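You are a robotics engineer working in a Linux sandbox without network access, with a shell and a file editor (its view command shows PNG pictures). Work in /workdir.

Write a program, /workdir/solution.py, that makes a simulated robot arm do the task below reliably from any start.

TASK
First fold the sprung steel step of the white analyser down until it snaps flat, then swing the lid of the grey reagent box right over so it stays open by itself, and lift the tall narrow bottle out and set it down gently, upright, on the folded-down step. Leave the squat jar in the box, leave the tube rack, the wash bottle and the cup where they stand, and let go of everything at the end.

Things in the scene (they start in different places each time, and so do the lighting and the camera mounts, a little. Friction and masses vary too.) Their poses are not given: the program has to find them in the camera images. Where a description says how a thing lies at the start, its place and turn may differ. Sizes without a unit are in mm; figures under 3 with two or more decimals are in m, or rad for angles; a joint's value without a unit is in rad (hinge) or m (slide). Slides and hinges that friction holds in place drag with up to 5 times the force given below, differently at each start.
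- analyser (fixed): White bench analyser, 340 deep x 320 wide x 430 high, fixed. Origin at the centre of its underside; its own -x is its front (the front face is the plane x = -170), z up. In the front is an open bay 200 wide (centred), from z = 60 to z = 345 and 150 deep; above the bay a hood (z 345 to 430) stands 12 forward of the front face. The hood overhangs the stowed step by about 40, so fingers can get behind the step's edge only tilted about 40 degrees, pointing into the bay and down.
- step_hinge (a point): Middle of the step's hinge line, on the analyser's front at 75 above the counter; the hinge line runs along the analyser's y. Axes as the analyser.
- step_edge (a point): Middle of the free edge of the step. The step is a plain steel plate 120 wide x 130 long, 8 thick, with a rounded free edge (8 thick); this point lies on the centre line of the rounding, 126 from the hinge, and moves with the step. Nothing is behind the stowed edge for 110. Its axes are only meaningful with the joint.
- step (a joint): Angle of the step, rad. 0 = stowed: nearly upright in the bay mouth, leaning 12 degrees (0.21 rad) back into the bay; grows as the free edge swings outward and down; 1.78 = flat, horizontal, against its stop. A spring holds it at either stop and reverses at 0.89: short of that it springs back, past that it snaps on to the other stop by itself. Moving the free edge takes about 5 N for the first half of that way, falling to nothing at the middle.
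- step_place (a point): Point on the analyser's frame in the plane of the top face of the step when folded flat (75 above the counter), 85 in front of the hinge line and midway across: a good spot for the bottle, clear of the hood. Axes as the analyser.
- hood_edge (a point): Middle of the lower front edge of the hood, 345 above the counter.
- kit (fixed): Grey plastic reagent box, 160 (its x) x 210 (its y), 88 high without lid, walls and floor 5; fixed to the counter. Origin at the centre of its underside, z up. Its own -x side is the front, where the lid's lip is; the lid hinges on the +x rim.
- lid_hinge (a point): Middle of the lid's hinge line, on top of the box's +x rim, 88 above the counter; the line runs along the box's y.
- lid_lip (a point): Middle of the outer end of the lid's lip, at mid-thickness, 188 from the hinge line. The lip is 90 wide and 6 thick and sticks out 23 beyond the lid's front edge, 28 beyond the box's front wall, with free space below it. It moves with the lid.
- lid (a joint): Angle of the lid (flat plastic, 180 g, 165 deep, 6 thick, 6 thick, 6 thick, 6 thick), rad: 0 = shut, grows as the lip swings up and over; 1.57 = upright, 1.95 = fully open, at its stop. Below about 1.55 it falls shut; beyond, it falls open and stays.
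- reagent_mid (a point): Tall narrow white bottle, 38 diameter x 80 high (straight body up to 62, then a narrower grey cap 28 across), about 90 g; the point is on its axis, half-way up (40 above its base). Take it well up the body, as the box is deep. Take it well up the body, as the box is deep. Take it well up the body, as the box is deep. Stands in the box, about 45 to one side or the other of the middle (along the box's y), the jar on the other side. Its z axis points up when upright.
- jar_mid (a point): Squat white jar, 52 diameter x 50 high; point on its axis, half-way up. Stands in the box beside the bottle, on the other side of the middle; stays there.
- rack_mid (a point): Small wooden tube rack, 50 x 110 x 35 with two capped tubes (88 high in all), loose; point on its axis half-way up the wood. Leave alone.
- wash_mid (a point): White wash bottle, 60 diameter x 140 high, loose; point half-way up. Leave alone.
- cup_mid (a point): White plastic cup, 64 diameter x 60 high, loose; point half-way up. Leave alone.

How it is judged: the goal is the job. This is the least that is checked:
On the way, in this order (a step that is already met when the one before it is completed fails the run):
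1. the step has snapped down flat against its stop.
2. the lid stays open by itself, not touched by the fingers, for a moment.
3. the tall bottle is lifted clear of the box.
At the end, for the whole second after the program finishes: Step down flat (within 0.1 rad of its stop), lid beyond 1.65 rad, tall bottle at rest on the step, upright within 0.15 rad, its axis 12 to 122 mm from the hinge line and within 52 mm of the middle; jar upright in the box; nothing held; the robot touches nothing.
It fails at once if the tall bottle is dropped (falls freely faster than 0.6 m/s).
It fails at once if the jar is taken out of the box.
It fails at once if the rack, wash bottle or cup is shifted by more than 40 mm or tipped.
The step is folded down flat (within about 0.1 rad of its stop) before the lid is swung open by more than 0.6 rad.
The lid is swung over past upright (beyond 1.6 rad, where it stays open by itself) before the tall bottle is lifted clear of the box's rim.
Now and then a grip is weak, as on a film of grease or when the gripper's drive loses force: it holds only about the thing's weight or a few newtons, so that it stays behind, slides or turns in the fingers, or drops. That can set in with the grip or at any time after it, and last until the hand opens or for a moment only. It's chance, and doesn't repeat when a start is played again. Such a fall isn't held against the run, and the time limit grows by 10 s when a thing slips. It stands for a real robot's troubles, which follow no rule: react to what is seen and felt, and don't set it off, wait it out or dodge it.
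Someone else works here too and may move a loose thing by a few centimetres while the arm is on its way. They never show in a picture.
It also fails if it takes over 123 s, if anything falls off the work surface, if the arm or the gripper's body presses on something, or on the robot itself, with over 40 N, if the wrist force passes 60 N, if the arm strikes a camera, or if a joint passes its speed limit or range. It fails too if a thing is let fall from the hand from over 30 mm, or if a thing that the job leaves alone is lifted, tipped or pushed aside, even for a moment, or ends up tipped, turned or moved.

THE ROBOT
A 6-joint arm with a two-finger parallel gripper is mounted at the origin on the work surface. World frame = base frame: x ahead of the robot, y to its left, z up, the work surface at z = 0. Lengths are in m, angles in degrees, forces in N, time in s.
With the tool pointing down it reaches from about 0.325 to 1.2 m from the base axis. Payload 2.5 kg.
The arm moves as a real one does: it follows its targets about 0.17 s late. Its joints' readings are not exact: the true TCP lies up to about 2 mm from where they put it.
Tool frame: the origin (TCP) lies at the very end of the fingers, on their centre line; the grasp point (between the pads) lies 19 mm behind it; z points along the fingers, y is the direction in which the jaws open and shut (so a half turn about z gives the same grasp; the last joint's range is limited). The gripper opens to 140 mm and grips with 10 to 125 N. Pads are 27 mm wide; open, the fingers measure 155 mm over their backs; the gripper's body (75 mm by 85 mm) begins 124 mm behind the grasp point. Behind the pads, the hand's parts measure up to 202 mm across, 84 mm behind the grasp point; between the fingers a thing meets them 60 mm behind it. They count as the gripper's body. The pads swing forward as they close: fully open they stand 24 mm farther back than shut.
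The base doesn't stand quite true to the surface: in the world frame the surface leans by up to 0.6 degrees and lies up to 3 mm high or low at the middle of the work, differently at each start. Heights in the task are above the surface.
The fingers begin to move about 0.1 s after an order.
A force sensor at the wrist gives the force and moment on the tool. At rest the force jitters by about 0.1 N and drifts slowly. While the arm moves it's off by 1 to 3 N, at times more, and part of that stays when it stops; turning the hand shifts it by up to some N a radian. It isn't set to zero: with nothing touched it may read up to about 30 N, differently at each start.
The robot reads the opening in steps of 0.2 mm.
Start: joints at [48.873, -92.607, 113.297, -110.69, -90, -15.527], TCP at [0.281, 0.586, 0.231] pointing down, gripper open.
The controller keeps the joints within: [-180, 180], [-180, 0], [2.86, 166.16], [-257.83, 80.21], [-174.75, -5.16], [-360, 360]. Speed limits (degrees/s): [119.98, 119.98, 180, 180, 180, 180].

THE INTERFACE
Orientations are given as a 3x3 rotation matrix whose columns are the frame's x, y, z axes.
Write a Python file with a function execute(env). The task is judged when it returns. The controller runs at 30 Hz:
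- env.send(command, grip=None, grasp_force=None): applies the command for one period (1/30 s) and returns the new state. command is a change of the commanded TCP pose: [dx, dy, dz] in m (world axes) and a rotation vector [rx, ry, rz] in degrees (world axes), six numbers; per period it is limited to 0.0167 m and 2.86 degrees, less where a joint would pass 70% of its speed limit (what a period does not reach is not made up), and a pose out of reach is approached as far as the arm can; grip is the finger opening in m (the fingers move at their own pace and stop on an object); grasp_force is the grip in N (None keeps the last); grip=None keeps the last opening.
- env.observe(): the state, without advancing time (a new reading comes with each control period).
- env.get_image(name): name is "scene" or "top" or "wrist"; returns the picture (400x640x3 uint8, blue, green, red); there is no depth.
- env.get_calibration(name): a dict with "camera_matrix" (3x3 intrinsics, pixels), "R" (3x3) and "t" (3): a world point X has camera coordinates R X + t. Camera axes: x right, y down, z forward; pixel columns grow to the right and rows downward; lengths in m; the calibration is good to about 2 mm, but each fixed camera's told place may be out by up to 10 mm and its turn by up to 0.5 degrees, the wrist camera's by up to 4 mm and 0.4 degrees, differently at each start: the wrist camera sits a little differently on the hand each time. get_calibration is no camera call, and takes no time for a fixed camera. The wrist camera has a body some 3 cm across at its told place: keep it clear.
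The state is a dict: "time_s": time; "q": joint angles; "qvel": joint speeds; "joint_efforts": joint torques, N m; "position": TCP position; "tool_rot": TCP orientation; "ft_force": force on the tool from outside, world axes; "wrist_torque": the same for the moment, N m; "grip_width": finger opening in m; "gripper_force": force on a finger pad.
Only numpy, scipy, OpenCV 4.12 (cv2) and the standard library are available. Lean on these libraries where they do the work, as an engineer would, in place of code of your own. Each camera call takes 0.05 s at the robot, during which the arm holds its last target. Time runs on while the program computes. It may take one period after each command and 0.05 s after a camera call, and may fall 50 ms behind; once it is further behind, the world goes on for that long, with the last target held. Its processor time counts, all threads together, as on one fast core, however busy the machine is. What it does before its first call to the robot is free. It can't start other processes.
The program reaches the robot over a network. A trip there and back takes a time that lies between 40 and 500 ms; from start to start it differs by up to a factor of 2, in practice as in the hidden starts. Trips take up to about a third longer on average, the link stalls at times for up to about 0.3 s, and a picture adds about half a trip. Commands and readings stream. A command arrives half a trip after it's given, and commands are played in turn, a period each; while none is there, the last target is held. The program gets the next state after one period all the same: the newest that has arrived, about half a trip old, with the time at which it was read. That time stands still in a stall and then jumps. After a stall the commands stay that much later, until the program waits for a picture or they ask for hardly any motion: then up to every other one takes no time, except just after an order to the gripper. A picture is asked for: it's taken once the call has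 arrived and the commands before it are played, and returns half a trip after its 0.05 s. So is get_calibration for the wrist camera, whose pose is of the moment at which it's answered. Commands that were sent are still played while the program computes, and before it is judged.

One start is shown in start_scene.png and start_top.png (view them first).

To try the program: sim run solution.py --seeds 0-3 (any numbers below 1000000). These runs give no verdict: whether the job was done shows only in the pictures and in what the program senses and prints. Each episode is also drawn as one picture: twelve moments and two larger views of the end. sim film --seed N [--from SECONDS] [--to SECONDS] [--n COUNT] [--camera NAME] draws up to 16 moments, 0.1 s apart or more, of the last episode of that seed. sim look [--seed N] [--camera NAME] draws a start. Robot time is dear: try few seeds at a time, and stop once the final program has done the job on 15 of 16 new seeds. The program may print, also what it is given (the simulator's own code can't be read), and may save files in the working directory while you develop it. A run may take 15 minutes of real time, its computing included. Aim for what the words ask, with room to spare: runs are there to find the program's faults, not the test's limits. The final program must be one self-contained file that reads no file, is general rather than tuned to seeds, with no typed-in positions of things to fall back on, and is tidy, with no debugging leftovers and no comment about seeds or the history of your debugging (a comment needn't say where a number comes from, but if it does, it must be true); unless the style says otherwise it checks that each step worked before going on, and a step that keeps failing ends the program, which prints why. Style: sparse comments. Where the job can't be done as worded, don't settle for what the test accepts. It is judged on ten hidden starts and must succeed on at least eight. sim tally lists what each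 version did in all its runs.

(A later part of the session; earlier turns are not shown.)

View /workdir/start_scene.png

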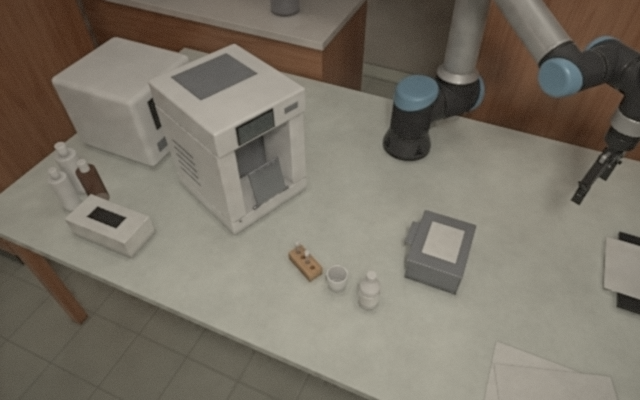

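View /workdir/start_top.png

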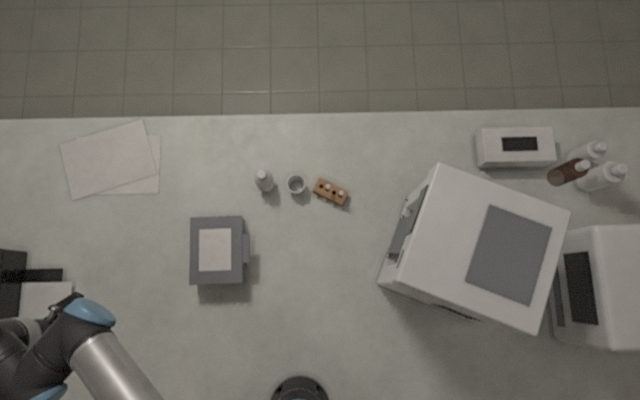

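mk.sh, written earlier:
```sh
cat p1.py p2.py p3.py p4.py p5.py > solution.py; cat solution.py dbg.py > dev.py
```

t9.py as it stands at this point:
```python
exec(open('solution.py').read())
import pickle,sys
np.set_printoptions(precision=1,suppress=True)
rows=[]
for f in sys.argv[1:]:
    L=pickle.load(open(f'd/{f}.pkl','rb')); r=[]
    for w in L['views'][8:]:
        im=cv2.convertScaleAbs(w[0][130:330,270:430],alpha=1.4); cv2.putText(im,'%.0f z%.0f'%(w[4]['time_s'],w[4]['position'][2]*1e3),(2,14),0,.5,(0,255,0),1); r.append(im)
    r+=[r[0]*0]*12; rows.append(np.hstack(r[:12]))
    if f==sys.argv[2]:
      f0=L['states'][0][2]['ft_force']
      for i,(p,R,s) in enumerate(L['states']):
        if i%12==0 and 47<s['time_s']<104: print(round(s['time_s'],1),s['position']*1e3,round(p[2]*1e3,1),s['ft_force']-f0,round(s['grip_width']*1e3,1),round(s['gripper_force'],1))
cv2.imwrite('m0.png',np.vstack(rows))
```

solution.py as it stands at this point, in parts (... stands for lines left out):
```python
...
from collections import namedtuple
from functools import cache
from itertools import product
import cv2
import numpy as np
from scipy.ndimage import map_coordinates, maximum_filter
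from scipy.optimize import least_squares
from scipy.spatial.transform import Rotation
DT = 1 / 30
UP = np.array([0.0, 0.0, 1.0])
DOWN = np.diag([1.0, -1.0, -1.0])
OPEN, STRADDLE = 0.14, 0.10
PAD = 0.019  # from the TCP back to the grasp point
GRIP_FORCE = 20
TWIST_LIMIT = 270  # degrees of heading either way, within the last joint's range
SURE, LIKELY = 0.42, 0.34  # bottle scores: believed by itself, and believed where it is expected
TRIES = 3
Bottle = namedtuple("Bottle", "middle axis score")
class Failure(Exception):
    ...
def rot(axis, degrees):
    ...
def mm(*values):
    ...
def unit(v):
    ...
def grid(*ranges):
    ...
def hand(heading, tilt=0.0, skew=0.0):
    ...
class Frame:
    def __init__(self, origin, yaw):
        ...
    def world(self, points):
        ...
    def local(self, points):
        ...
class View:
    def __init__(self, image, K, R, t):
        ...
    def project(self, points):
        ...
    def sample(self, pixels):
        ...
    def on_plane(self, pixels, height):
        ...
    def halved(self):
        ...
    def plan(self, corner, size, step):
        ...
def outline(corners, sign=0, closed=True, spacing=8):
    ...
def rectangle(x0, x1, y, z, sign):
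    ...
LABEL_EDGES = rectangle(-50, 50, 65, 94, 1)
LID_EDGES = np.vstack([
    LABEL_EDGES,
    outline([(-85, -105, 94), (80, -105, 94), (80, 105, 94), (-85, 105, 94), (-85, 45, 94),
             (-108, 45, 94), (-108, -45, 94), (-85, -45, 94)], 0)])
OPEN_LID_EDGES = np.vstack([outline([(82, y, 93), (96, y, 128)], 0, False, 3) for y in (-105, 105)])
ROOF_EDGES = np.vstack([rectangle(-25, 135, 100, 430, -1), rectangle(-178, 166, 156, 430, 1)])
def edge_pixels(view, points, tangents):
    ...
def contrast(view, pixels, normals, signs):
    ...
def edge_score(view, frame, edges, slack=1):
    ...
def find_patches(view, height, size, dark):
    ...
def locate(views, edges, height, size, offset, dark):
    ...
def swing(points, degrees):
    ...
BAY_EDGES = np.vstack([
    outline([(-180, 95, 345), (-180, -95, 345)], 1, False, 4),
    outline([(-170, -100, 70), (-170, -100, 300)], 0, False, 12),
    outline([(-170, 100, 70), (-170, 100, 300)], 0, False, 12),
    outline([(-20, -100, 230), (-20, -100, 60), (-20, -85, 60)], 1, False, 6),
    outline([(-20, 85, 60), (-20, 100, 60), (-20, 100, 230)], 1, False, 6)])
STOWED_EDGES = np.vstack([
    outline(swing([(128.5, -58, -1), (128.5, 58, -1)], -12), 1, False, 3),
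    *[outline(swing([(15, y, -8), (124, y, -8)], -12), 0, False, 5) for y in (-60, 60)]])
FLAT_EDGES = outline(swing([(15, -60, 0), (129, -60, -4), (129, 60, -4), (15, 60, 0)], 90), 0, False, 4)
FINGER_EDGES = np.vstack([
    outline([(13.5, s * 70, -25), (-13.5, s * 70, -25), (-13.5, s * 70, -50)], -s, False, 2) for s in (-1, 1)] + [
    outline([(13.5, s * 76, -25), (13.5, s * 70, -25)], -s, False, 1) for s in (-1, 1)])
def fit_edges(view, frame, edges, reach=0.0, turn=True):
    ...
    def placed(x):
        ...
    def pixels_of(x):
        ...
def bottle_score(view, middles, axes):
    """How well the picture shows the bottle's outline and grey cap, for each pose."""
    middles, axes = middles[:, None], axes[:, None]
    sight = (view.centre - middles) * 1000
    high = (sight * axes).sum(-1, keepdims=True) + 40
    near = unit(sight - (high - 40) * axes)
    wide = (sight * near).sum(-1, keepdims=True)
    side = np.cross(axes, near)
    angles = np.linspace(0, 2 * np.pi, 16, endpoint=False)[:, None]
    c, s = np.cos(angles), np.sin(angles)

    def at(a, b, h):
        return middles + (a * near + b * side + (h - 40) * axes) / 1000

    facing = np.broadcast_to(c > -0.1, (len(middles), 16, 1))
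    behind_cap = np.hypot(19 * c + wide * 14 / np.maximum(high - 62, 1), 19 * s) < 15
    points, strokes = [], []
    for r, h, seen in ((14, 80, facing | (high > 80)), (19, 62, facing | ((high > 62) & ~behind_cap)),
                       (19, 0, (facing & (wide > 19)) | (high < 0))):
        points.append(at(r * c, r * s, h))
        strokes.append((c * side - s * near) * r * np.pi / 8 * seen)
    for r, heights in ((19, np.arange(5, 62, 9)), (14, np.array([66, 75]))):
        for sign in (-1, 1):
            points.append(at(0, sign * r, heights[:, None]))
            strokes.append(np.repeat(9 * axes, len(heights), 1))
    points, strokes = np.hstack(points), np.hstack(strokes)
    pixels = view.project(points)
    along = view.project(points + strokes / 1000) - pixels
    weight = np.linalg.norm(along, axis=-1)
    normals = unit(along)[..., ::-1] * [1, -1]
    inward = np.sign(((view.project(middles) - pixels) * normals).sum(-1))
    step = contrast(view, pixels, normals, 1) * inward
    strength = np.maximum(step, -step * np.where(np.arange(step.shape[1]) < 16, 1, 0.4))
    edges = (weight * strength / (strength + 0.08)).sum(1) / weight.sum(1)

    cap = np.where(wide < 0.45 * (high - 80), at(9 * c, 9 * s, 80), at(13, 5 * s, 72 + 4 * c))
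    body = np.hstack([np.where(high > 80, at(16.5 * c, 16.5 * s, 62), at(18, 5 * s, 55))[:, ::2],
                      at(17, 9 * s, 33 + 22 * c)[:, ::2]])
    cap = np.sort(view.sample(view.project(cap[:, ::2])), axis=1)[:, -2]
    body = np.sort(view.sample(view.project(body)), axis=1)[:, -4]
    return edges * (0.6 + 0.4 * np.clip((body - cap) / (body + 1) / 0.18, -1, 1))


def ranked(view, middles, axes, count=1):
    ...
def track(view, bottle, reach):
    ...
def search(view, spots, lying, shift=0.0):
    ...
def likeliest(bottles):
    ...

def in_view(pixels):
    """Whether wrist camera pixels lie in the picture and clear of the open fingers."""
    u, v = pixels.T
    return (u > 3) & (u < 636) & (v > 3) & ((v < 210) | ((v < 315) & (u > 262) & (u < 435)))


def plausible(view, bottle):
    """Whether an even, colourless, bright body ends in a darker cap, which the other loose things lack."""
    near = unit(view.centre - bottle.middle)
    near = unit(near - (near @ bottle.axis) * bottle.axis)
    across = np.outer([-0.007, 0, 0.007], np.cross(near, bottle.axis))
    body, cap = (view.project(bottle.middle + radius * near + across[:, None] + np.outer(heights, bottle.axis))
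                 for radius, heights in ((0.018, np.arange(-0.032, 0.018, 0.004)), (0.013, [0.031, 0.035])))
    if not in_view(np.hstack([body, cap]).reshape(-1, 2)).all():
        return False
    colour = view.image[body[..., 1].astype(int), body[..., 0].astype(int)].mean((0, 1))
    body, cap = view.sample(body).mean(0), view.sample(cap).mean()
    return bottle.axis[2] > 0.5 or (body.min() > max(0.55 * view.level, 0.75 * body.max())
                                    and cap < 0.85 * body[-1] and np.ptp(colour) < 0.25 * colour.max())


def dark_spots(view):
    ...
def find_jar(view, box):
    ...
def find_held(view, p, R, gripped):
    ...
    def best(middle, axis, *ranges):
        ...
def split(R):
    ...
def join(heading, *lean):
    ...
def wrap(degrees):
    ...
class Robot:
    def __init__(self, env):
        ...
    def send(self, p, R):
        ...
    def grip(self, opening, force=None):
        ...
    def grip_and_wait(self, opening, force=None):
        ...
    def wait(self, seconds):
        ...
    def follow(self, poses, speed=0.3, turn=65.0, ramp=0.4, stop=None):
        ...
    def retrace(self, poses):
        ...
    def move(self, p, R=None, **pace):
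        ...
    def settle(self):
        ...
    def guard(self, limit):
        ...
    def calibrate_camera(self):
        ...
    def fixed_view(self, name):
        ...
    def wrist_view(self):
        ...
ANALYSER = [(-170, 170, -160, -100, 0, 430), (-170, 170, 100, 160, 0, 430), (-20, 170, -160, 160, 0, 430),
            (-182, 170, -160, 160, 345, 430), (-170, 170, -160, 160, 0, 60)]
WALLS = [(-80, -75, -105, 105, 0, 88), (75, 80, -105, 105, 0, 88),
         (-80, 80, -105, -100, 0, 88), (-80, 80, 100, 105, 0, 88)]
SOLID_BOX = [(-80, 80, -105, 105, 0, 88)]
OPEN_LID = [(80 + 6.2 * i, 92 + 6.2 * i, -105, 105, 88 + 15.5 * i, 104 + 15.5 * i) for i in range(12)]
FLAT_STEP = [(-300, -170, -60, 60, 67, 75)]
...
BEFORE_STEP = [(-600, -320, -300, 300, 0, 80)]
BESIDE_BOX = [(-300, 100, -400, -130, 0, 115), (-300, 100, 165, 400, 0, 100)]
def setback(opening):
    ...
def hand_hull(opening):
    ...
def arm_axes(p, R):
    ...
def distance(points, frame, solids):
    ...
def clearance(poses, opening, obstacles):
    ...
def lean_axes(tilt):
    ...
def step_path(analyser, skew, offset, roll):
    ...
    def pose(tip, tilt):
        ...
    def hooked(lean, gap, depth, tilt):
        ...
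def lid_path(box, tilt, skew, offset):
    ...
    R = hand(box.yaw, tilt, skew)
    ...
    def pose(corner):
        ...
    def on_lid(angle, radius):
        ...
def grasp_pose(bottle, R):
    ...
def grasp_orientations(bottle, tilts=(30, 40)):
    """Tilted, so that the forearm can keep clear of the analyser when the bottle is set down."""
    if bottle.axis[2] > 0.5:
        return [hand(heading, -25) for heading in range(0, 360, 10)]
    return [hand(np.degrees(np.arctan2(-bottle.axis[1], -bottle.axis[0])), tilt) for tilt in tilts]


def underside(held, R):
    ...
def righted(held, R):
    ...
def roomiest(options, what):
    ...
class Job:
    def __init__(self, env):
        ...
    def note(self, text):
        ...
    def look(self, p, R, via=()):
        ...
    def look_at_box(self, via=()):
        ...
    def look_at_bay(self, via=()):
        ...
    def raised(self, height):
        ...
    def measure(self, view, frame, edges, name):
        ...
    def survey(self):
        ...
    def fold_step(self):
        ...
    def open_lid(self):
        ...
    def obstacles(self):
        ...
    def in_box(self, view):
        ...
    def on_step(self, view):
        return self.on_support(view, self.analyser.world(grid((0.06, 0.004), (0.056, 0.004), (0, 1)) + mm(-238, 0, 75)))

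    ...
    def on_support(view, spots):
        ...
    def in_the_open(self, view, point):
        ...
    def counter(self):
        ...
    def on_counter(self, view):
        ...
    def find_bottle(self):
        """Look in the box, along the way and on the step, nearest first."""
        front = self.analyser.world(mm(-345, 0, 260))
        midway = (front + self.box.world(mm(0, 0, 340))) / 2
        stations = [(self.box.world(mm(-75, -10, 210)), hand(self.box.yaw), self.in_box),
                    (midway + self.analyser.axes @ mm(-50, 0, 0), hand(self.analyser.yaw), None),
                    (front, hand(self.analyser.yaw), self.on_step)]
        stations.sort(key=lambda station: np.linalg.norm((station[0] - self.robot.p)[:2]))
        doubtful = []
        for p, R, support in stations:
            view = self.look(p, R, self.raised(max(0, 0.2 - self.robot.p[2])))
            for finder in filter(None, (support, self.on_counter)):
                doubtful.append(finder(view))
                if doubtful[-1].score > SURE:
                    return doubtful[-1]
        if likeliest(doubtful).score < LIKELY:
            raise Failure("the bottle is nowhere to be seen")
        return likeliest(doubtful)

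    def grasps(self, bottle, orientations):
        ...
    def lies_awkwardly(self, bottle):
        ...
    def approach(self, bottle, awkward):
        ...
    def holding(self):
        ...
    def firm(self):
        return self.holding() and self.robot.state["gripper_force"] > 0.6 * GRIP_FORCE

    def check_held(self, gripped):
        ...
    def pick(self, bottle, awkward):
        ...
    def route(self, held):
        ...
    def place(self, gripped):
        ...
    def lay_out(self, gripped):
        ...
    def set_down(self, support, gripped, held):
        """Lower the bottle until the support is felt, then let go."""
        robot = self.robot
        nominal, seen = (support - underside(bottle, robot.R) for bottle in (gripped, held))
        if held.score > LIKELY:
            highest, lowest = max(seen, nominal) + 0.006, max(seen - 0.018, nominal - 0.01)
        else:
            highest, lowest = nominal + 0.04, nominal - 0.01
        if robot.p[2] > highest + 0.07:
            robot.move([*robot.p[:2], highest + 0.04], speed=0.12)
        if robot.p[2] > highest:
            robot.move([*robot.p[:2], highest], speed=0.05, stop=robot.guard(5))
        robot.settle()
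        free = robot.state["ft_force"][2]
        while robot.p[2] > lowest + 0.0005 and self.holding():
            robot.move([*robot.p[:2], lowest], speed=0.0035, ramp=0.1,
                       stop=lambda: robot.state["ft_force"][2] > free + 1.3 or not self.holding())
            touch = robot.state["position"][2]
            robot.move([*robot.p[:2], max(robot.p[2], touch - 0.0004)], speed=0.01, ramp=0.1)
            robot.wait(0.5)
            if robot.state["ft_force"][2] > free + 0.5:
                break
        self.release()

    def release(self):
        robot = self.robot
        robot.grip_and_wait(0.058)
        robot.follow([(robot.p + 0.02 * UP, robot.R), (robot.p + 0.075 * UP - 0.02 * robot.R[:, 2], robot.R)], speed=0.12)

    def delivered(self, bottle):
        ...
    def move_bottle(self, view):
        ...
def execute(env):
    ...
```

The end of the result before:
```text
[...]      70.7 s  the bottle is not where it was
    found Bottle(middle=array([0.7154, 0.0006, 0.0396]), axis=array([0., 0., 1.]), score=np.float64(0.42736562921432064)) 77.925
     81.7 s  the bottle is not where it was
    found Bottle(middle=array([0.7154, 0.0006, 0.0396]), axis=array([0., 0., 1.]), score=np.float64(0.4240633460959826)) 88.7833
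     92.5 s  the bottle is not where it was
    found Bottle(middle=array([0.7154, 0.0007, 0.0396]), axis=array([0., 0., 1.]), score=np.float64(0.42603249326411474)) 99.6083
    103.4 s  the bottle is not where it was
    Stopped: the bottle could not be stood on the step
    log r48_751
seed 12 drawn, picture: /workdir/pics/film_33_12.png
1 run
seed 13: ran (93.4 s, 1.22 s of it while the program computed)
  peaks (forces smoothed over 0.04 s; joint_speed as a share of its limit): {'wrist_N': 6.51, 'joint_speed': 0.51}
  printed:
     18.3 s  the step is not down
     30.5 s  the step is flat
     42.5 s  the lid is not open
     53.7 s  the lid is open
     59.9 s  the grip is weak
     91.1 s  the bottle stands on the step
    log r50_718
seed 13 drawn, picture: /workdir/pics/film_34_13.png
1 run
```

```bash
cd /workdir; cat > t9.py <<'E'
exec(open('solution.py').read())
import pickle,sys
np.set_printoptions(precision=1,suppress=True)
f,t0,t1,n=sys.argv[1],*map(float,sys.argv[2:5])
L=pickle.load(open(f'd/{f}.pkl','rb')); r=[]
for w in L['views']:
  if t0<w[4]['time_s']<t1+float(sys.argv[5]):
    im=cv2.convertScaleAbs(w[0],alpha=1.4); cv2.putText(im,'%.0f z%.0f'%(w[4]['time_s'],w[4]['position'][2]*1e3),(2,20),0,.8,(0,0,255),2); r.append(im)
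r=r[:9]; r+=[r[0]*0]*(-len(r)%3)
cv2.imwrite(f+'.png',np.vstack([np.hstack(r[i:i+3]) for i in range(0,len(r),3)]))
f0=L['states'][0][2]['ft_force']
for i,(p,R,s) in enumerate(L['states']):
    if i%n==0 and t0<s['time_s']<t1: print(round(s['time_s'],1),s['position']*1e3,round(p[2]*1e3,1),s['ft_force']-f0,round(s['grip_width']*1e3,1),round(s['gripper_force'],1))
E
python3 t9.py r54_754 76 118 15 12; echo; python3 t9.py r50_718 58 91 15 2;  python3 t9.py r48_751 48 48 15 13
```

View /workdir/r54_754.png

View /workdir/r48_751.png

View /workdir/r50_718.png

```text
76.0 [518.7 -17.7  98.6] 90.6 [ 0.2 -0.1  0.5] 66.0 0.0
76.5 [518.4 -18.5  88.9] 88.2 [-0.5  1.6 -0.5] 66.0 0.0
77.0 [518.9 -18.1  88.1] 88.2 [-0.5  1.6 -0.4] 66.0 0.0
78.2 [518.9 -18.2  88.2] 72.7 [-0.4  1.5 -0.3] 66.0 0.0
78.7 [518.1 -19.   73.2] 43.4 [-0.3  1.3 -0.2] 66.0 0.0
79.2 [518.  -19.2  43.6] 14.3 [-0.5  1.8 -0.6] 66.0 0.0
79.7 [517.9 -19.2  15.3] 8.2 [-0.5  1.3 -0.7] 66.0 0.0
80.3 [517.9 -19.2   8.2] 8.2 [-0.4  1.5 -0.2] 66.0 0.0
80.8 [518.  -19.2   8.3] 8.2 [-0.7  1.6  1.6] 36.6 22.0
81.3 [517.9 -19.2   8.2] 8.2 [-0.3  1.6 -0.1] 37.8 2.6
81.8 [518.  -19.2   8.2] 8.2 [-0.4  1.6 -0.3] 54.0 0.0
82.3 [518.  -19.2   8.2] 8.2 [-0.5  1.6 -0.2] 54.0 0.0
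82.8 [518.1 -19.2   8.3] 8.2 [-0.6  1.5  1.6] 36.6 21.4
83.3 [518.  -19.2   8.4] 34.4 [-0.4  1.7 -1.2] 36.6 21.2
83.8 [518.  -19.1  32.9] 38.2 [-0.5  1.8 -1. ] 36.6 21.2
85.0 [517.9 -19.2  38.1] 42.2 [-0.4  1.6 -1.1] 36.6 21.2
85.5 [517.7 -19.2  43.1] 94.6 [-0.4  1.7 -2.4] 36.6 21.2
86.0 [518.1 -19.2  93.9] 141.8 [-1.1  1.7 -1.4] 36.6 21.2
86.5 [518.1 -19.2 139.9] 143.2 [-0.3  0.9 -0.7] 36.6 21.2
87.8 [517.9 -19.1 143.1] 144.8 [-0.4  1.6 -1.2] 36.6 21.2
88.3 [517.7 -21.2 145.1] 180.2 [-1.   2.8 -1.7] 36.6 21.2
88.8 [516.7 -56.2 178.7] 216.2 [-1.   1.  -1.3] 36.6 21.2
89.3 [ 520.1 -105.8  215.2] 228.0 [-0.5  0.7 -0.7] 36.6 21.2
89.8 [ 531.8 -158.   227.6] 213.6 [ 0.   0.3 -0.3] 36.6 21.2
90.3 [ 552.8 -211.9  213.9] 182.8 [-0.6 -0.1  0.4] 36.6 21.2
90.8 [ 579.3 -265.2  183.7] 174.8 [ 1.2  1.1 -0.6] 36.6 21.2
91.3 [ 587.5 -279.3  174.7] 174.8 [ 0.7  0.7 -0.7] 36.6 21.2
92.5 [ 587.6 -279.5  174.7] 161.6 [ 0.7  0.8 -0.7] 36.6 21.2
93.0 [ 587.6 -279.4  161.7] 136.9 [ 0.5  0.7 -0.8] 36.6 21.2
93.5 [ 587.6 -279.4  137.1] 123.8 [ 0.6  0.7 -0.9] 36.6 21.2
94.0 [ 587.5 -279.4  123.9] 123.7 [ 0.7  0.8 -0.5] 36.6 21.2
94.5 [ 587.6 -279.4  123.6] 122.0 [ 0.7  0.7 -0.6] 36.6 21.2
95.0 [ 587.5 -279.4  121.9] 120.2 [ 0.7  0.6 -0.4] 36.6 21.2
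95.5 [ 587.6 -279.4  120.2] 118.5 [ 0.7  0.7 -0.6] 36.6 21.2
96.0 [ 587.6 -279.4  118.4] 116.7 [ 0.8  0.7 -0.8] 36.6 21.2
96.5 [ 587.6 -279.4  116.7] 115.0 [ 0.7  0.7 -0.8] 36.6 21.2
97.0 [ 587.6 -279.4  115. ] 114.1 [0.4 0.8 1.3] 36.6 21.2
97.5 [ 587.6 -279.4  114.2] 114.9 [ 0.6  0.5 -0.8] 36.6 21.0
98.0 [ 587.6 -279.4  114.8] 113.8 [ 0.7  0.6 -0.8] 36.6 21.0
98.5 [ 587.6 -279.4  113.8] 112.2 [0.7 1.2 1.6] 36.6 21.1
99.0 [ 587.6 -279.5  112.5] 113.5 [ 0.7  0.7 -0.8] 36.6 20.8
99.5 [ 587.6 -279.4  113.4] 112.6 [ 0.8  0.6 -0.7] 36.6 20.8
100.0 [ 587.6 -279.4  112.6] 110.9 [ 0.8  0.6 -0.7] 36.6 20.8
100.5 [ 587.6 -279.5  111.1] 112.1 [1.1 0.8 1.4] 36.6 20.7
101.0 [ 587.6 -279.4  112. ] 111.5 [ 0.7  0.6 -0.7] 36.6 20.6
101.5 [ 587.6 -279.4  111.4] 109.7 [ 0.9  0.4 -0.7] 36.6 20.6
102.0 [ 587.6 -279.5  109.8] 110.7 [1.2 1.  1.4] 36.6 20.5
102.5 [ 587.6 -279.4  110.6] 110.3 [ 0.7  0.8 -0.8] 36.6 20.4
103.0 [ 587.6 -279.4  110.2] 108.6 [ 0.6  0.7 -0.8] 36.6 20.4
103.5 [ 587.6 -279.5  108.7] 109.3 [1.2 0.9 1.6] 36.6 20.3
104.0 [ 587.6 -279.5  109.1] 109.1 [ 0.7  0.7 -0.7] 36.6 20.1
104.5 [ 587.6 -279.4  109. ] 107.4 [ 0.9  0.8 -0.8] 36.6 20.1
105.0 [ 587.6 -279.5  107.5] 107.9 [1.2 1.  1.6] 36.6 20.1
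105.5 [ 587.6 -279.4  107.7] 107.8 [ 0.8  0.8 -0.7] 36.6 19.9
106.0 [ 587.6 -279.4  107.7] 106.2 [ 0.8  0.7 -0.8] 36.6 19.9
106.5 [ 587.6 -279.5  106.3] 106.4 [1.1 1.  1.6] 36.6 19.9
107.0 [ 587.6 -279.4  106.2] 106.5 [ 0.9  0.6 -0.6] 36.6 19.7
107.5 [ 587.6 -279.4  106.4] 105.1 [ 0.8  0.8 -0.6] 36.6 19.7
108.0 [ 587.6 -279.5  105.2] 105.8 [1.1 1.2 1.5] 36.6 19.7
108.5 [ 587.6 -279.5  105.7] 105.5 [ 0.8  0.8 -0.6] 36.6 19.6
109.0 [ 587.6 -279.4  105.4] 105.4 [ 0.7  0.6 -0.6] 36.6 19.6
109.5 [ 587.6 -279.4  105.2] 105.3 [ 0.7  0.6 -0.6] 36.6 19.6
110.0 [ 587.6 -279.4  105.1] 104.9 [ 0.7  0.5 -0.8] 36.6 19.6
110.5 [ 587.6 -279.4  104.9] 104.9 [0.5 1.  1.1] 36.6 19.7
111.0 [ 587.6 -279.4  104.9] 104.9 [ 0.7  0.6 -0. ] 57.9 0.0
111.5 [ 587.6 -279.4  104.9] 124.6 [0.7 0.6 0. ] 57.9 0.0
112.0 [ 588.7 -279.   124. ] 181.0 [ 0.1  0.1 -0.6] 57.9 0.0
112.5 [ 601.  -274.   178.8] 189.9 [1.2 0.8 0.3] 57.9 0.0
114.0 [ 603.6 -272.8  189.9] 193.1 [ 0.7  0.7 -0.2] 57.9 0.0
114.5 [ 603.7 -271.8  193.7] 210.7 [ 0.9  1.9 -0.8] 120.0 0.0
115.0 [ 608.3 -257.6  210.1] 223.1 [1.8 0.5 0.7] 139.9 0.0
115.5 [ 615.3 -240.1  222.6] 235.5 [ 0.4 -0.4  0.2] 139.9 0.0
116.0 [ 622.3 -222.7  235.2] 247.9 [-0.2 -0.   0.3] 139.9 0.0
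116.5 [ 628.8 -205.1  247.5] 257.7 [-0.1 -0.   0.8] 139.9 0.0
117.0 [ 634.  -191.2  257.3] 257.8 [-0.   1.8  0.3] 139.9 0.0

58.1 [443.4 307.4  85.2] 62.5 [1.7 0.9 0.2] 66.0 0.0
58.6 [443.4 307.4  55.9] 36.3 [ 1.8 -0.5  0.6] 66.0 0.0
59.1 [443.3 307.3  35.7] 35.1 [ 1.4  0.3 -0. ] 66.0 0.0
59.7 [443.4 307.4  35.2] 35.1 [2.4 0.6 3. ] 37.1 19.9
60.2 [443.4 307.4  35.2] 35.1 [1.8 0.5 0.6] 37.6 7.9
60.7 [443.3 307.4  35.1] 35.1 [1.5 0.4 0.1] 54.0 0.0
61.2 [443.5 307.4  35.3] 35.1 [1.4 0.1 2.5] 37.1 20.0
61.7 [443.4 307.4  35.3] 51.6 [ 1.4  0.2 -0.9] 37.1 19.8
62.2 [443.4 307.4  59.1] 65.1 [ 1.3  0.4 -0.2] 37.1 19.8
63.2 [443.3 307.3  65.1] 67.6 [ 1.4  0.4 -0.8] 37.1 19.8
63.7 [443.1 307.3  76. ] 118.5 [ 1.2 -0.1 -0.8] 37.1 19.8
64.2 [443.4 307.4 131.7] 163.3 [ 1.1  0.9 -0.8] 37.1 19.8
64.7 [443.4 307.4 163.4] 164.0 [ 1.4  0.2 -0.6] 37.1 19.8
65.8 [443.3 307.1 164. ] 164.0 [ 1.5  0.2 -0.6] 37.3 13.2
66.3 [446.9 271.3 163.7] 163.8 [ 2.2  1.1 -1.8] 37.3 13.2
66.8 [458.7 186.5 163.4] 163.6 [ 1.1  1.  -0.8] 37.3 13.2
67.3 [480.7 100.8 163.2] 163.4 [ 0.7  0.9 -0.9] 37.3 13.2
67.8 [516.8  16.7 162.9] 163.2 [ 0.1  1.5 -0.1] 37.3 13.2
68.3 [567.  -65.7 162.6] 163.0 [-1.8 -1.   0.4] 37.3 13.2
68.8 [ 626.6 -146.4  162.4] 162.9 [-1.9  1.1 -1.3] 37.3 13.2
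69.3 [ 656.7 -185.4  162.8] 162.9 [ 0.5 -0.6 -0.8] 37.3 13.2
70.3 [ 657.4 -186.2  162.8] 159.1 [ 0.1 -0.4 -0.6] 37.3 13.2
70.8 [ 657.5 -186.2  153.8] 135.1 [-0.3  0.1 -0.7] 37.3 13.2
71.3 [ 657.5 -186.2  129.6] 113.3 [-0.  -0.7 -0.7] 37.3 13.2
71.8 [ 657.4 -186.1  112.6] 112.3 [-0.1 -0.6 -0.6] 37.3 13.2
72.3 [ 657.4 -186.1  112.1] 110.9 [-0.1 -0.6 -0.5] 37.3 13.2
72.8 [ 657.4 -186.1  110.5] 109.2 [ 0.2 -0.4 -0.6] 37.3 13.2
73.3 [ 657.4 -186.1  108.7] 107.5 [-0.2 -0.4 -0.7] 37.3 13.2
73.8 [ 657.4 -186.2  107. ] 105.7 [ 0.1 -0.4 -0.7] 37.3 13.2
74.3 [ 657.4 -186.2  105.3] 104.0 [ 0.3 -0.3 -0.6] 37.3 13.2
74.8 [ 657.4 -186.2  103.5] 102.2 [-0.1 -0.6 -0.6] 37.3 13.2
75.3 [ 657.6 -186.2  102. ] 100.9 [-0.1 -0.3  1.3] 37.3 13.4
75.8 [ 657.4 -186.1  101.4] 101.8 [-0.2 -0.5 -0.6] 37.3 13.1
76.3 [ 657.4 -186.1  101.7] 100.8 [-0.1 -0.4 -0.7] 37.3 13.1
76.8 [ 657.6 -186.3  100.5] 100.7 [-0.1 -0.1  1.2] 37.3 13.4
77.3 [ 657.4 -186.1  100.6] 100.7 [-0.  -0.4 -0.7] 37.3 13.2
77.8 [ 657.4 -186.1  100.3] 99.1 [ 0.1 -0.4 -0.7] 37.3 13.2
78.3 [ 657.5 -186.2   99.1] 99.7 [ 0.3 -0.6 -0.1] 37.3 13.1
78.8 [ 657.4 -186.1   99.6] 99.2 [ 0.  -0.4 -0.7] 37.3 13.1
79.3 [ 657.6 -186.2   98.9] 98.3 [-0.5 -0.3  1.1] 37.3 13.3
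79.8 [ 657.4 -186.2   98.5] 98.7 [-0.1 -0.4 -0.5] 37.3 13.2
80.3 [ 657.4 -186.1   98.6] 97.5 [-0.1 -0.5 -0.6] 37.3 13.2
80.8 [ 657.6 -186.2   97.3] 97.8 [-0.3 -0.2  1.3] 37.3 13.2
81.3 [ 657.5 -186.1   97.8] 97.5 [ 0.1 -0.4 -0.7] 37.3 13.1
81.8 [ 657.5 -186.2   97.2] 96.2 [-0.2 -0.3  1.1] 37.3 13.3
82.3 [ 657.4 -186.1   96.6] 96.9 [ 0.  -0.6 -0.6] 37.3 13.2
82.8 [ 657.4 -186.2   96.7] 95.7 [ 0.1 -0.5 -0.8] 37.3 13.2
83.3 [ 657.5 -186.2   95.5] 95.9 [-0.5 -0.3  1.2] 37.3 13.2
83.8 [ 657.4 -186.1   95.9] 95.8 [-0.  -0.5 -0.8] 37.3 13.1
84.3 [ 657.5 -186.2   95.4] 94.2 [ 0.  -0.2  1.2] 37.3 13.2
84.8 [ 657.4 -186.2   94.8] 95.0 [ 0.  -0.5 -0.7] 37.3 13.3
85.3 [ 657.4 -186.2   94.9] 94.1 [ 0.  -0.4 -0.6] 37.3 13.2
85.8 [ 657.6 -186.2   93.8] 94.1 [-0.2 -0.4  1. ] 37.6 13.2
86.3 [ 657.4 -186.2   94.1] 94.1 [-0.1 -0.3 -0.7] 37.6 13.1
86.8 [ 657.5 -186.1   93.6] 93.3 [-0.5 -0.1  1.1] 37.6 13.2
87.3 [ 657.4 -186.1   93.4] 93.5 [ 0.  -0.3 -0.6] 37.6 13.2
87.8 [ 657.4 -186.1   93.3] 93.0 [ 0.1 -0.4 -0.5] 37.6 13.2
88.3 [ 657.5 -186.2   93.1] 93.0 [ 0.1 -0.5  0.5] 37.6 13.1
88.9 [ 657.5 -186.2   93. ] 93.0 [ 0.1 -0.4 -0. ] 57.9 0.0
89.4 [ 657.5 -186.2   93. ] 108.8 [ 0.1 -0.5 -0. ] 57.9 0.0
89.9 [ 656.7 -185.2  122. ] 166.8 [-0.5  0.1 -0.3] 57.9 0.0
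90.4 [ 652.9 -180.6  177.1] 186.2 [-0.3 -0.6  1. ] 57.9 0.0
```

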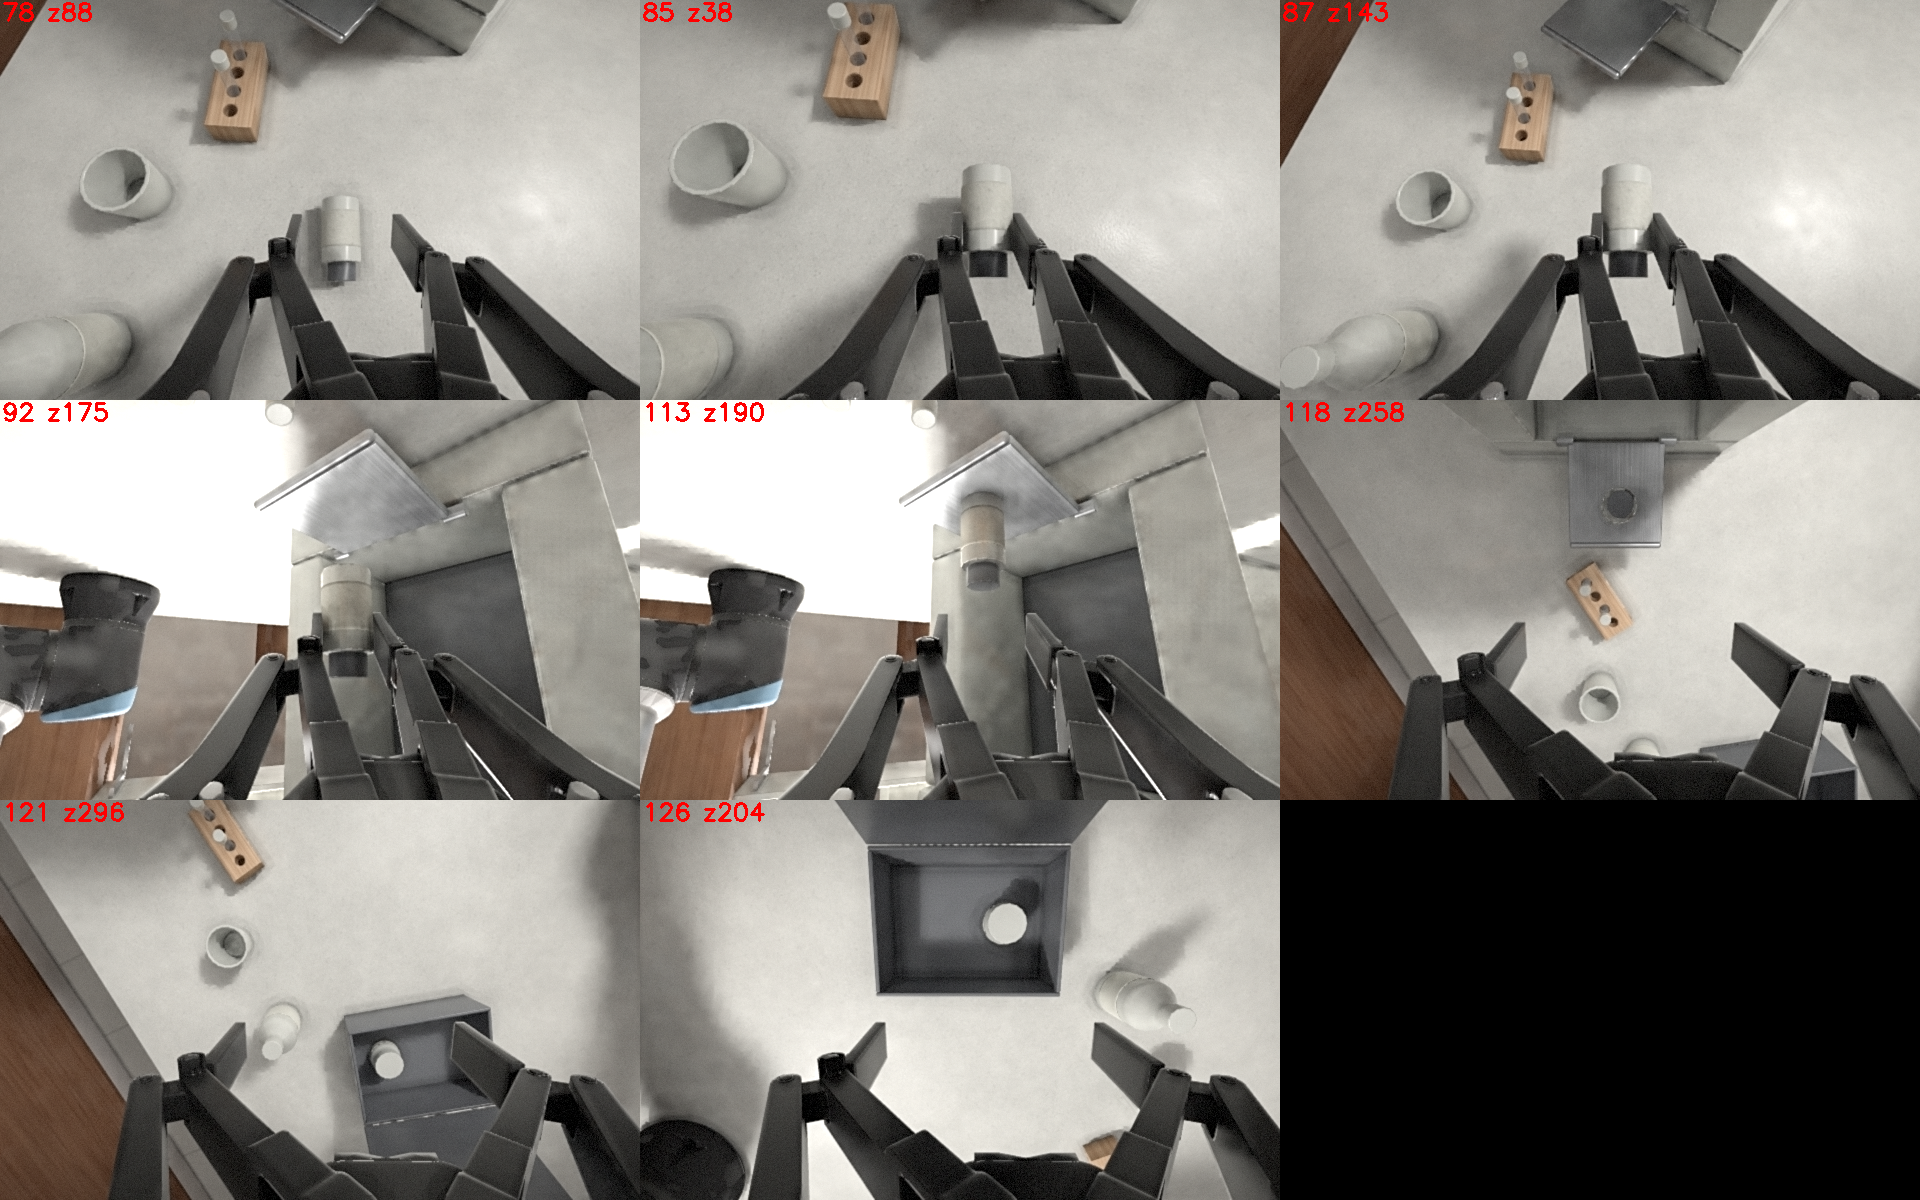

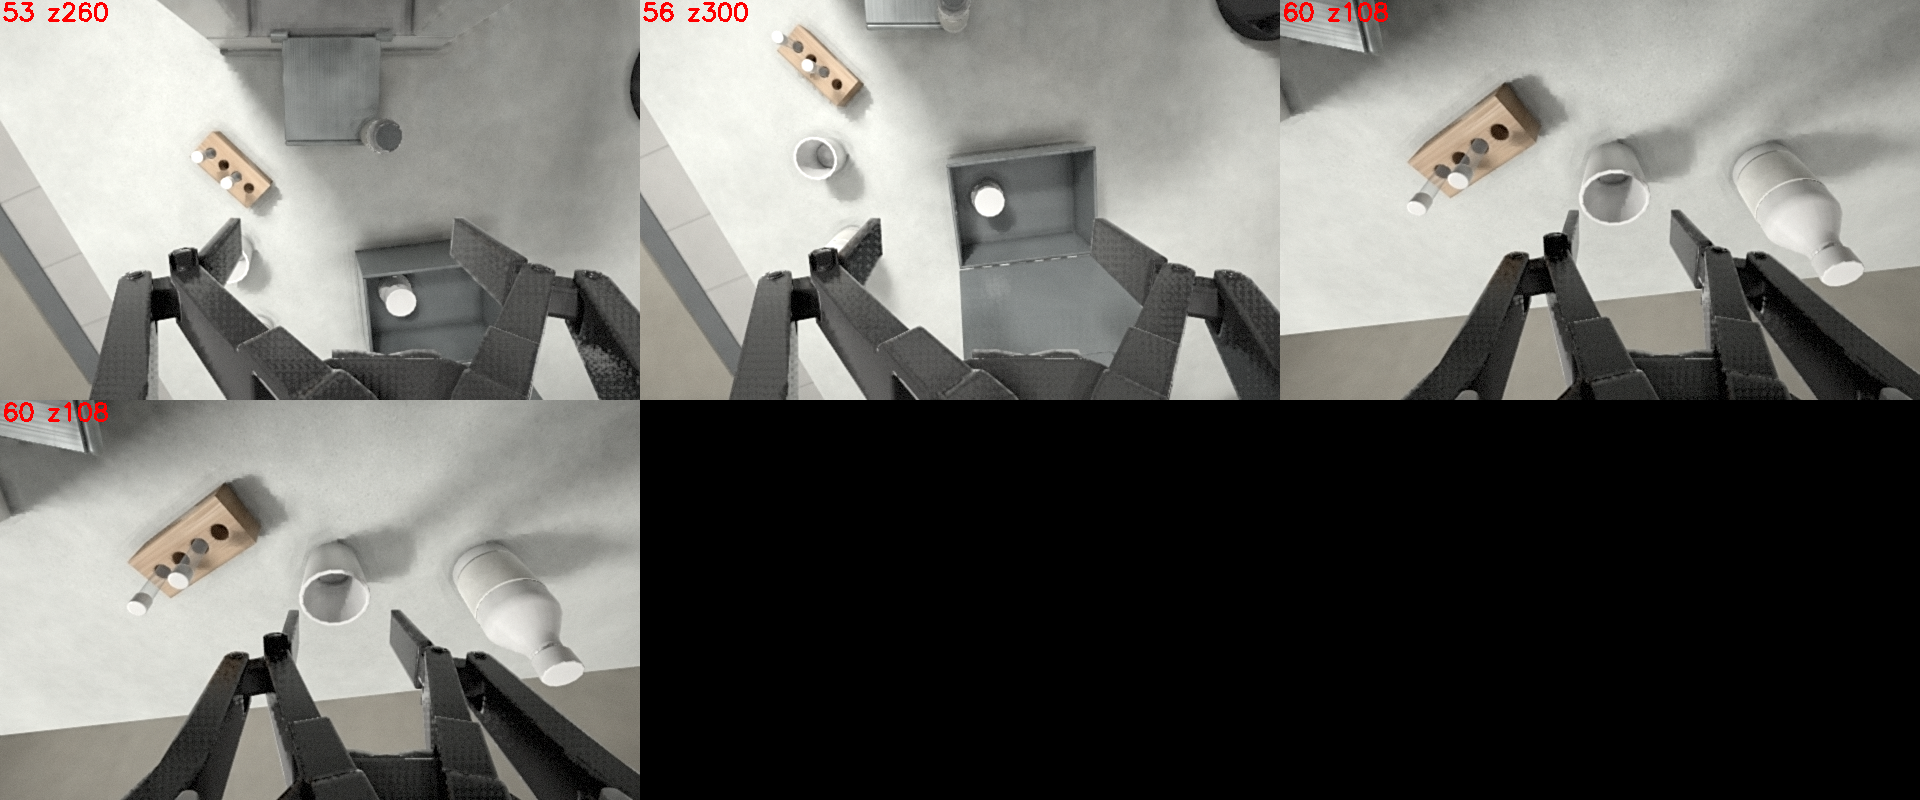

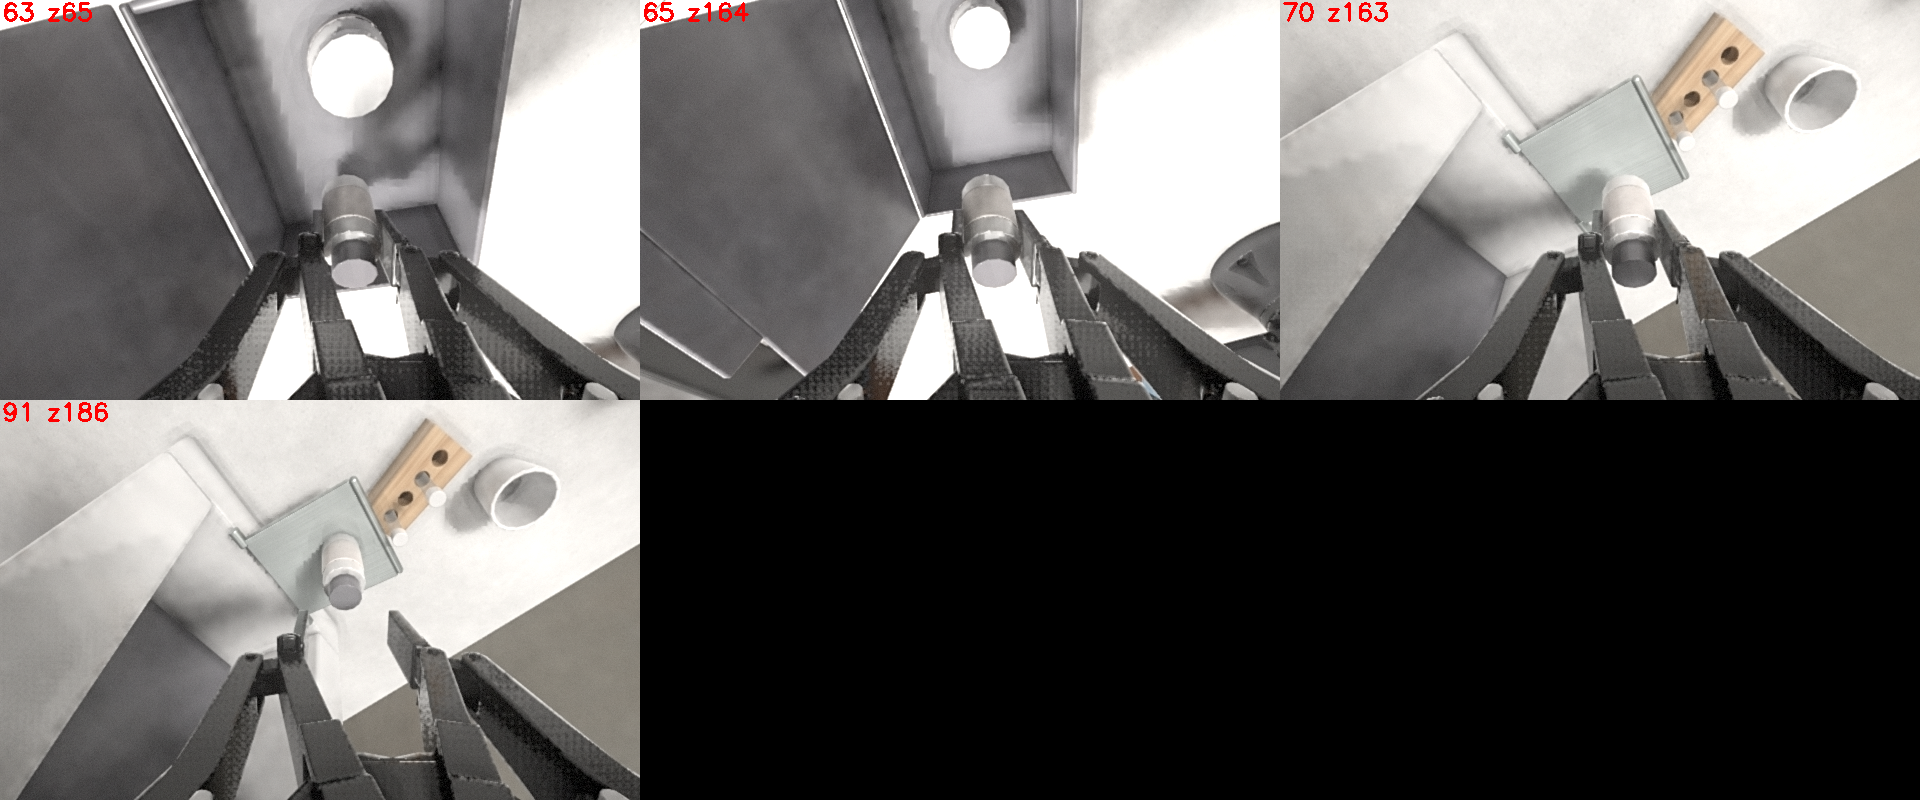

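```bash
cd /workdir; python3 - <<'E'
s=open('p2b.py').read()
s=s.replace("    step = contrast(view, pixels, normals, 1) * inward\n","""    one, other = view.sample(pixels + normals), view.sample(pixels - normals)
    step = inward * (one - other) / (0.4 * (one + other) + 0.2 * view.level)
""")
s=s.replace('''    return bottle.axis[2] > 0.5 or (body.min() > max(0.55 * view.level, 0.75 * body.max())
                                    and cap < 0.85 * body[-1] and np.ptp(colour) < 0.25 * colour.max())
''','''    return (body.min() > max(0.55 * view.level, 0.75 * body.max())
            and cap < 0.85 * body[-1] and np.ptp(colour) < 0.25 * colour.max())
''').replace('''    near = unit(view.centre - bottle.middle)
''','''    if bottle.axis[2] > 0.5:
        return in_view(view.project(bottle.middle[None]))[0] and not is_cup(view, bottle.middle + 0.02 * UP)
    near = unit(view.centre - bottle.middle)
''').replace('''def plausible(view, bottle):
    """Whether an even, colourless, bright body ends in a darker cap, which the other loose things lack."""''','''def is_cup(view, point):
    """Whether the cup's bright rim runs round a point near this one."""
    centres = (point + grid((0.024, 0.002), (0.024, 0.002), (0, 1)))[:, None]
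    ring = rot("z", np.arange(0, 360, 20))[:, :, 0]
    rim, inside = (view.sample(view.project(centres + radius * ring)) for radius in (0.0305, 0.025))
    return np.percentile(rim - inside, 25, axis=1).max() > 0.04 * view.level


def plausible(view, bottle):
    """Tell the bottle from the other loose things; lying, it has an even white body and a darker cap."""''')
open('p2b.py','w').write(s)
s=open('p5.py').read()
a=s.index("            touch ="); b=s.index("    def release")
s=s[:a]+'''            touch = robot.state["position"][2]
            robot.wait(0.4)
            if robot.state["ft_force"][2] > free + 0.4:
                robot.move([*robot.p[:2], max(robot.p[2], touch - 0.0005)], speed=0.01, ramp=0.1)
                break
        self.release()

'''+s[b:]
s=s.replace("> 0.6 * GRIP_FORCE","> 0.75 * GRIP_FORCE").replace("grid((0.06, 0.004), (0.056, 0.004), (0, 1))","grid((0.06, 0.004), (0.06, 0.004), (0, 1))")
a=s.index("        front = self.analyser.world(mm(-345"); b=s.index("        doubtful = []")
s=s[:a]+'''        outward = self.analyser.yaw + 180
        stations = [(self.box.world(mm(-75, -10, 210)), hand(self.box.yaw), self.in_box),
                    (self.analyser.world(mm(-340, 0, 280)), hand(outward), None),
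                    (self.analyser.world(mm(-330, 0, 240)), hand(outward, -35), self.on_step)]
        stations.sort(key=lambda station: np.linalg.norm((station[0] - self.robot.p)[:2]))
'''+s[b:]
open('p5.py','w').write(s)
E
sh mk.sh; mv d/r* drops/
cat > t11.py <<'E'
exec(open('solution.py').read())
import pickle,glob,time
np.set_printoptions(precision=0,suppress=True)
for fn in sorted(glob.glob('drops/r*'))+sorted(glob.glob('old/r*')):
    L=pickle.load(open(fn,'rb')); j=Job.__new__(Job); j.box=Frame(*L['box']); j.analyser=Frame(*L['an']); print(fn); o=[]
    for i,w in enumerate(L['views']):
        v=View(*w[:4]); s=w[4]; pa=j.analyser.local(s['position']); pb=j.box.local(s['position']); g=s['grip_width']
        f=lambda b:'%.2f%s'%(b.score,'S' if b.axis[2]>.5 else 'L')
        if g<.05 or i<2: continue
        if np.hypot(*pb[:2])<.1: o.append('%d box %s'%(s['time_s'],f(j.in_box(v))))
        if pa[0]>-.36 and pa[2]>.17: b=j.on_step(v); o.append('%d step %s%s'%(s['time_s'],f(b),j.analyser.local(b.middle)[:2]*1e3))
        if g>.13: b=j.on_counter(v); o.append('%d cnt %s%s'%(s['time_s'],f(b),b.middle[:2]*1e3 if b.score>.36 else ''))
    print('  ',' | '.join(o[:20]))
E
python3 t11.py
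```

```text
drops/r48_751.pkl
   20 step 0.40L[-281.   10.] | 20 cnt 0.35L | 33 box 0.73S | 33 cnt 0.26L | 36 box 0.72S | 52 step 0.45S[-286.  -53.] | 52 cnt 0.41S[461. -95.] | 56 box 0.44L | 56 cnt 0.35S | 63 step 0.46S[-286.  -53.] | 63 cnt 0.42S[461. -95.] | 66 box 0.44L | 66 cnt 0.35S | 74 step 0.45S[-286.  -53.] | 74 cnt 0.41S[461. -95.] | 77 box 0.45L | 77 cnt 0.35S | 85 step 0.45S[-286.  -53.] | 85 cnt 0.42S[461. -95.] | 88 box 0.44L
drops/r50_718.pkl
   18 step 0.31L[-173.   36.] | 18 cnt 0.00S | 30 step 0.28L[-173.  -61.] | 30 cnt 0.38L[ 664. -148.] | 42 box 0.34L | 42 cnt 0.24L | 53 box 0.65S | 53 cnt 0.17S | 56 box 0.56S | 91 step 0.54S[-251.   -0.]
drops/r50_958.pkl
   20 step 0.30L[-185.  -30.] | 20 cnt 0.29L | 32 box 0.65S | 32 cnt 0.32L | 36 box 0.64S | 50 step 0.36L[-269.   39.] | 50 cnt 0.53L[433. -48.] | 98 step 0.58S[-252.    0.]
drops/r54_754.pkl
   21 step 0.42L[-286.  -32.] | 21 cnt 0.28S | 33 box 0.70S | 33 cnt 0.30L | 37 box 0.72S | 50 box 0.80L | 50 cnt 0.30L | 54 box 0.69L | 113 step 0.40S[-247.   -2.] | 117 step 0.43S[-250.   -1.] | 117 cnt 0.39L[ 523. -321.] | 121 cnt 0.37S[ 671. -174.] | 126 box 0.39L | 126 cnt 0.30L
drops/r55_823.pkl
   19 step 0.40L[-287.  -32.] | 19 cnt 0.31S | 32 box 0.66S | 32 cnt 0.30L | 35 box 0.63S | 48 step 0.34L[-202.  -36.] | 48 cnt 0.52L[544. -56.] | 97 step 0.50S[-251.    0.]
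drops/r59_980.pkl
   18 step 0.30L[-172.  -61.] | 18 cnt 0.33L | 30 box 0.54S | 30 cnt 0.26L | 34 box 0.70S | 46 step 0.40L[-194.   35.] | 46 cnt 0.52L[532. -61.] | 120 step 0.55S[-249.   -1.]
old/r45_766.pkl
   19 step 0.34L[-173.   59.] | 19 cnt 0.30L | 31 box 0.60S | 31 cnt 0.34L | 34 box 0.59S | 52 step 0.59S[-251.   -2.]
old/r48_727.pkl
   19 step 0.37L[-284.  -13.] | 19 cnt 0.32L | 31 box 0.68S | 31 cnt 0.28L | 34 box 0.67S | 53 step 0.64S[-251.   -0.]
old/r53_955.pkl
   19 step 0.39L[-170.   48.] | 19 cnt 0.00S | 31 box 0.73S | 31 cnt 0.41L[679. 211.] | 34 box 0.67S | 53 step 0.59S[-251.   -1.]
old/r55_770.pkl
   20 step 0.37L[-274.  -38.] | 20 cnt 0.40L[ 649. -169.] | 33 box 0.63S | 33 cnt 0.32L | 36 box 0.71S | 58 step 0.53S[-251.   -2.]
old/r55_835.pkl
   19 step 0.27L[-184.  -39.] | 19 cnt 0.22S | 31 box 0.68S | 31 cnt 0.22S | 34 box 0.67S | 34 cnt 0.33L | 38 box 0.63S | 38 cnt 0.26L
old/r57_813.pkl
   18 step 0.36L[-302.   58.] | 18 cnt 0.34S | 29 box 0.69S | 29 cnt 0.20S | 35 box 0.63S | 57 step 0.56S[-250.    1.]
old/r58_731.pkl
   18 step 0.30L[-218.  -17.] | 18 cnt 0.00S | 30 box 0.70S | 30 cnt 0.20S | 33 box 0.61S | 50 step 0.56S[-250.    2.]
old/r59_927.pkl
   19 step 0.38L[-171.  -61.] | 19 cnt 0.31L | 30 box 0.70S | 30 cnt 0.31L | 33 box 0.64S | 33 cnt 0.38L[744. 622.] | 37 box 0.69S | 37 cnt 0.32L
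```

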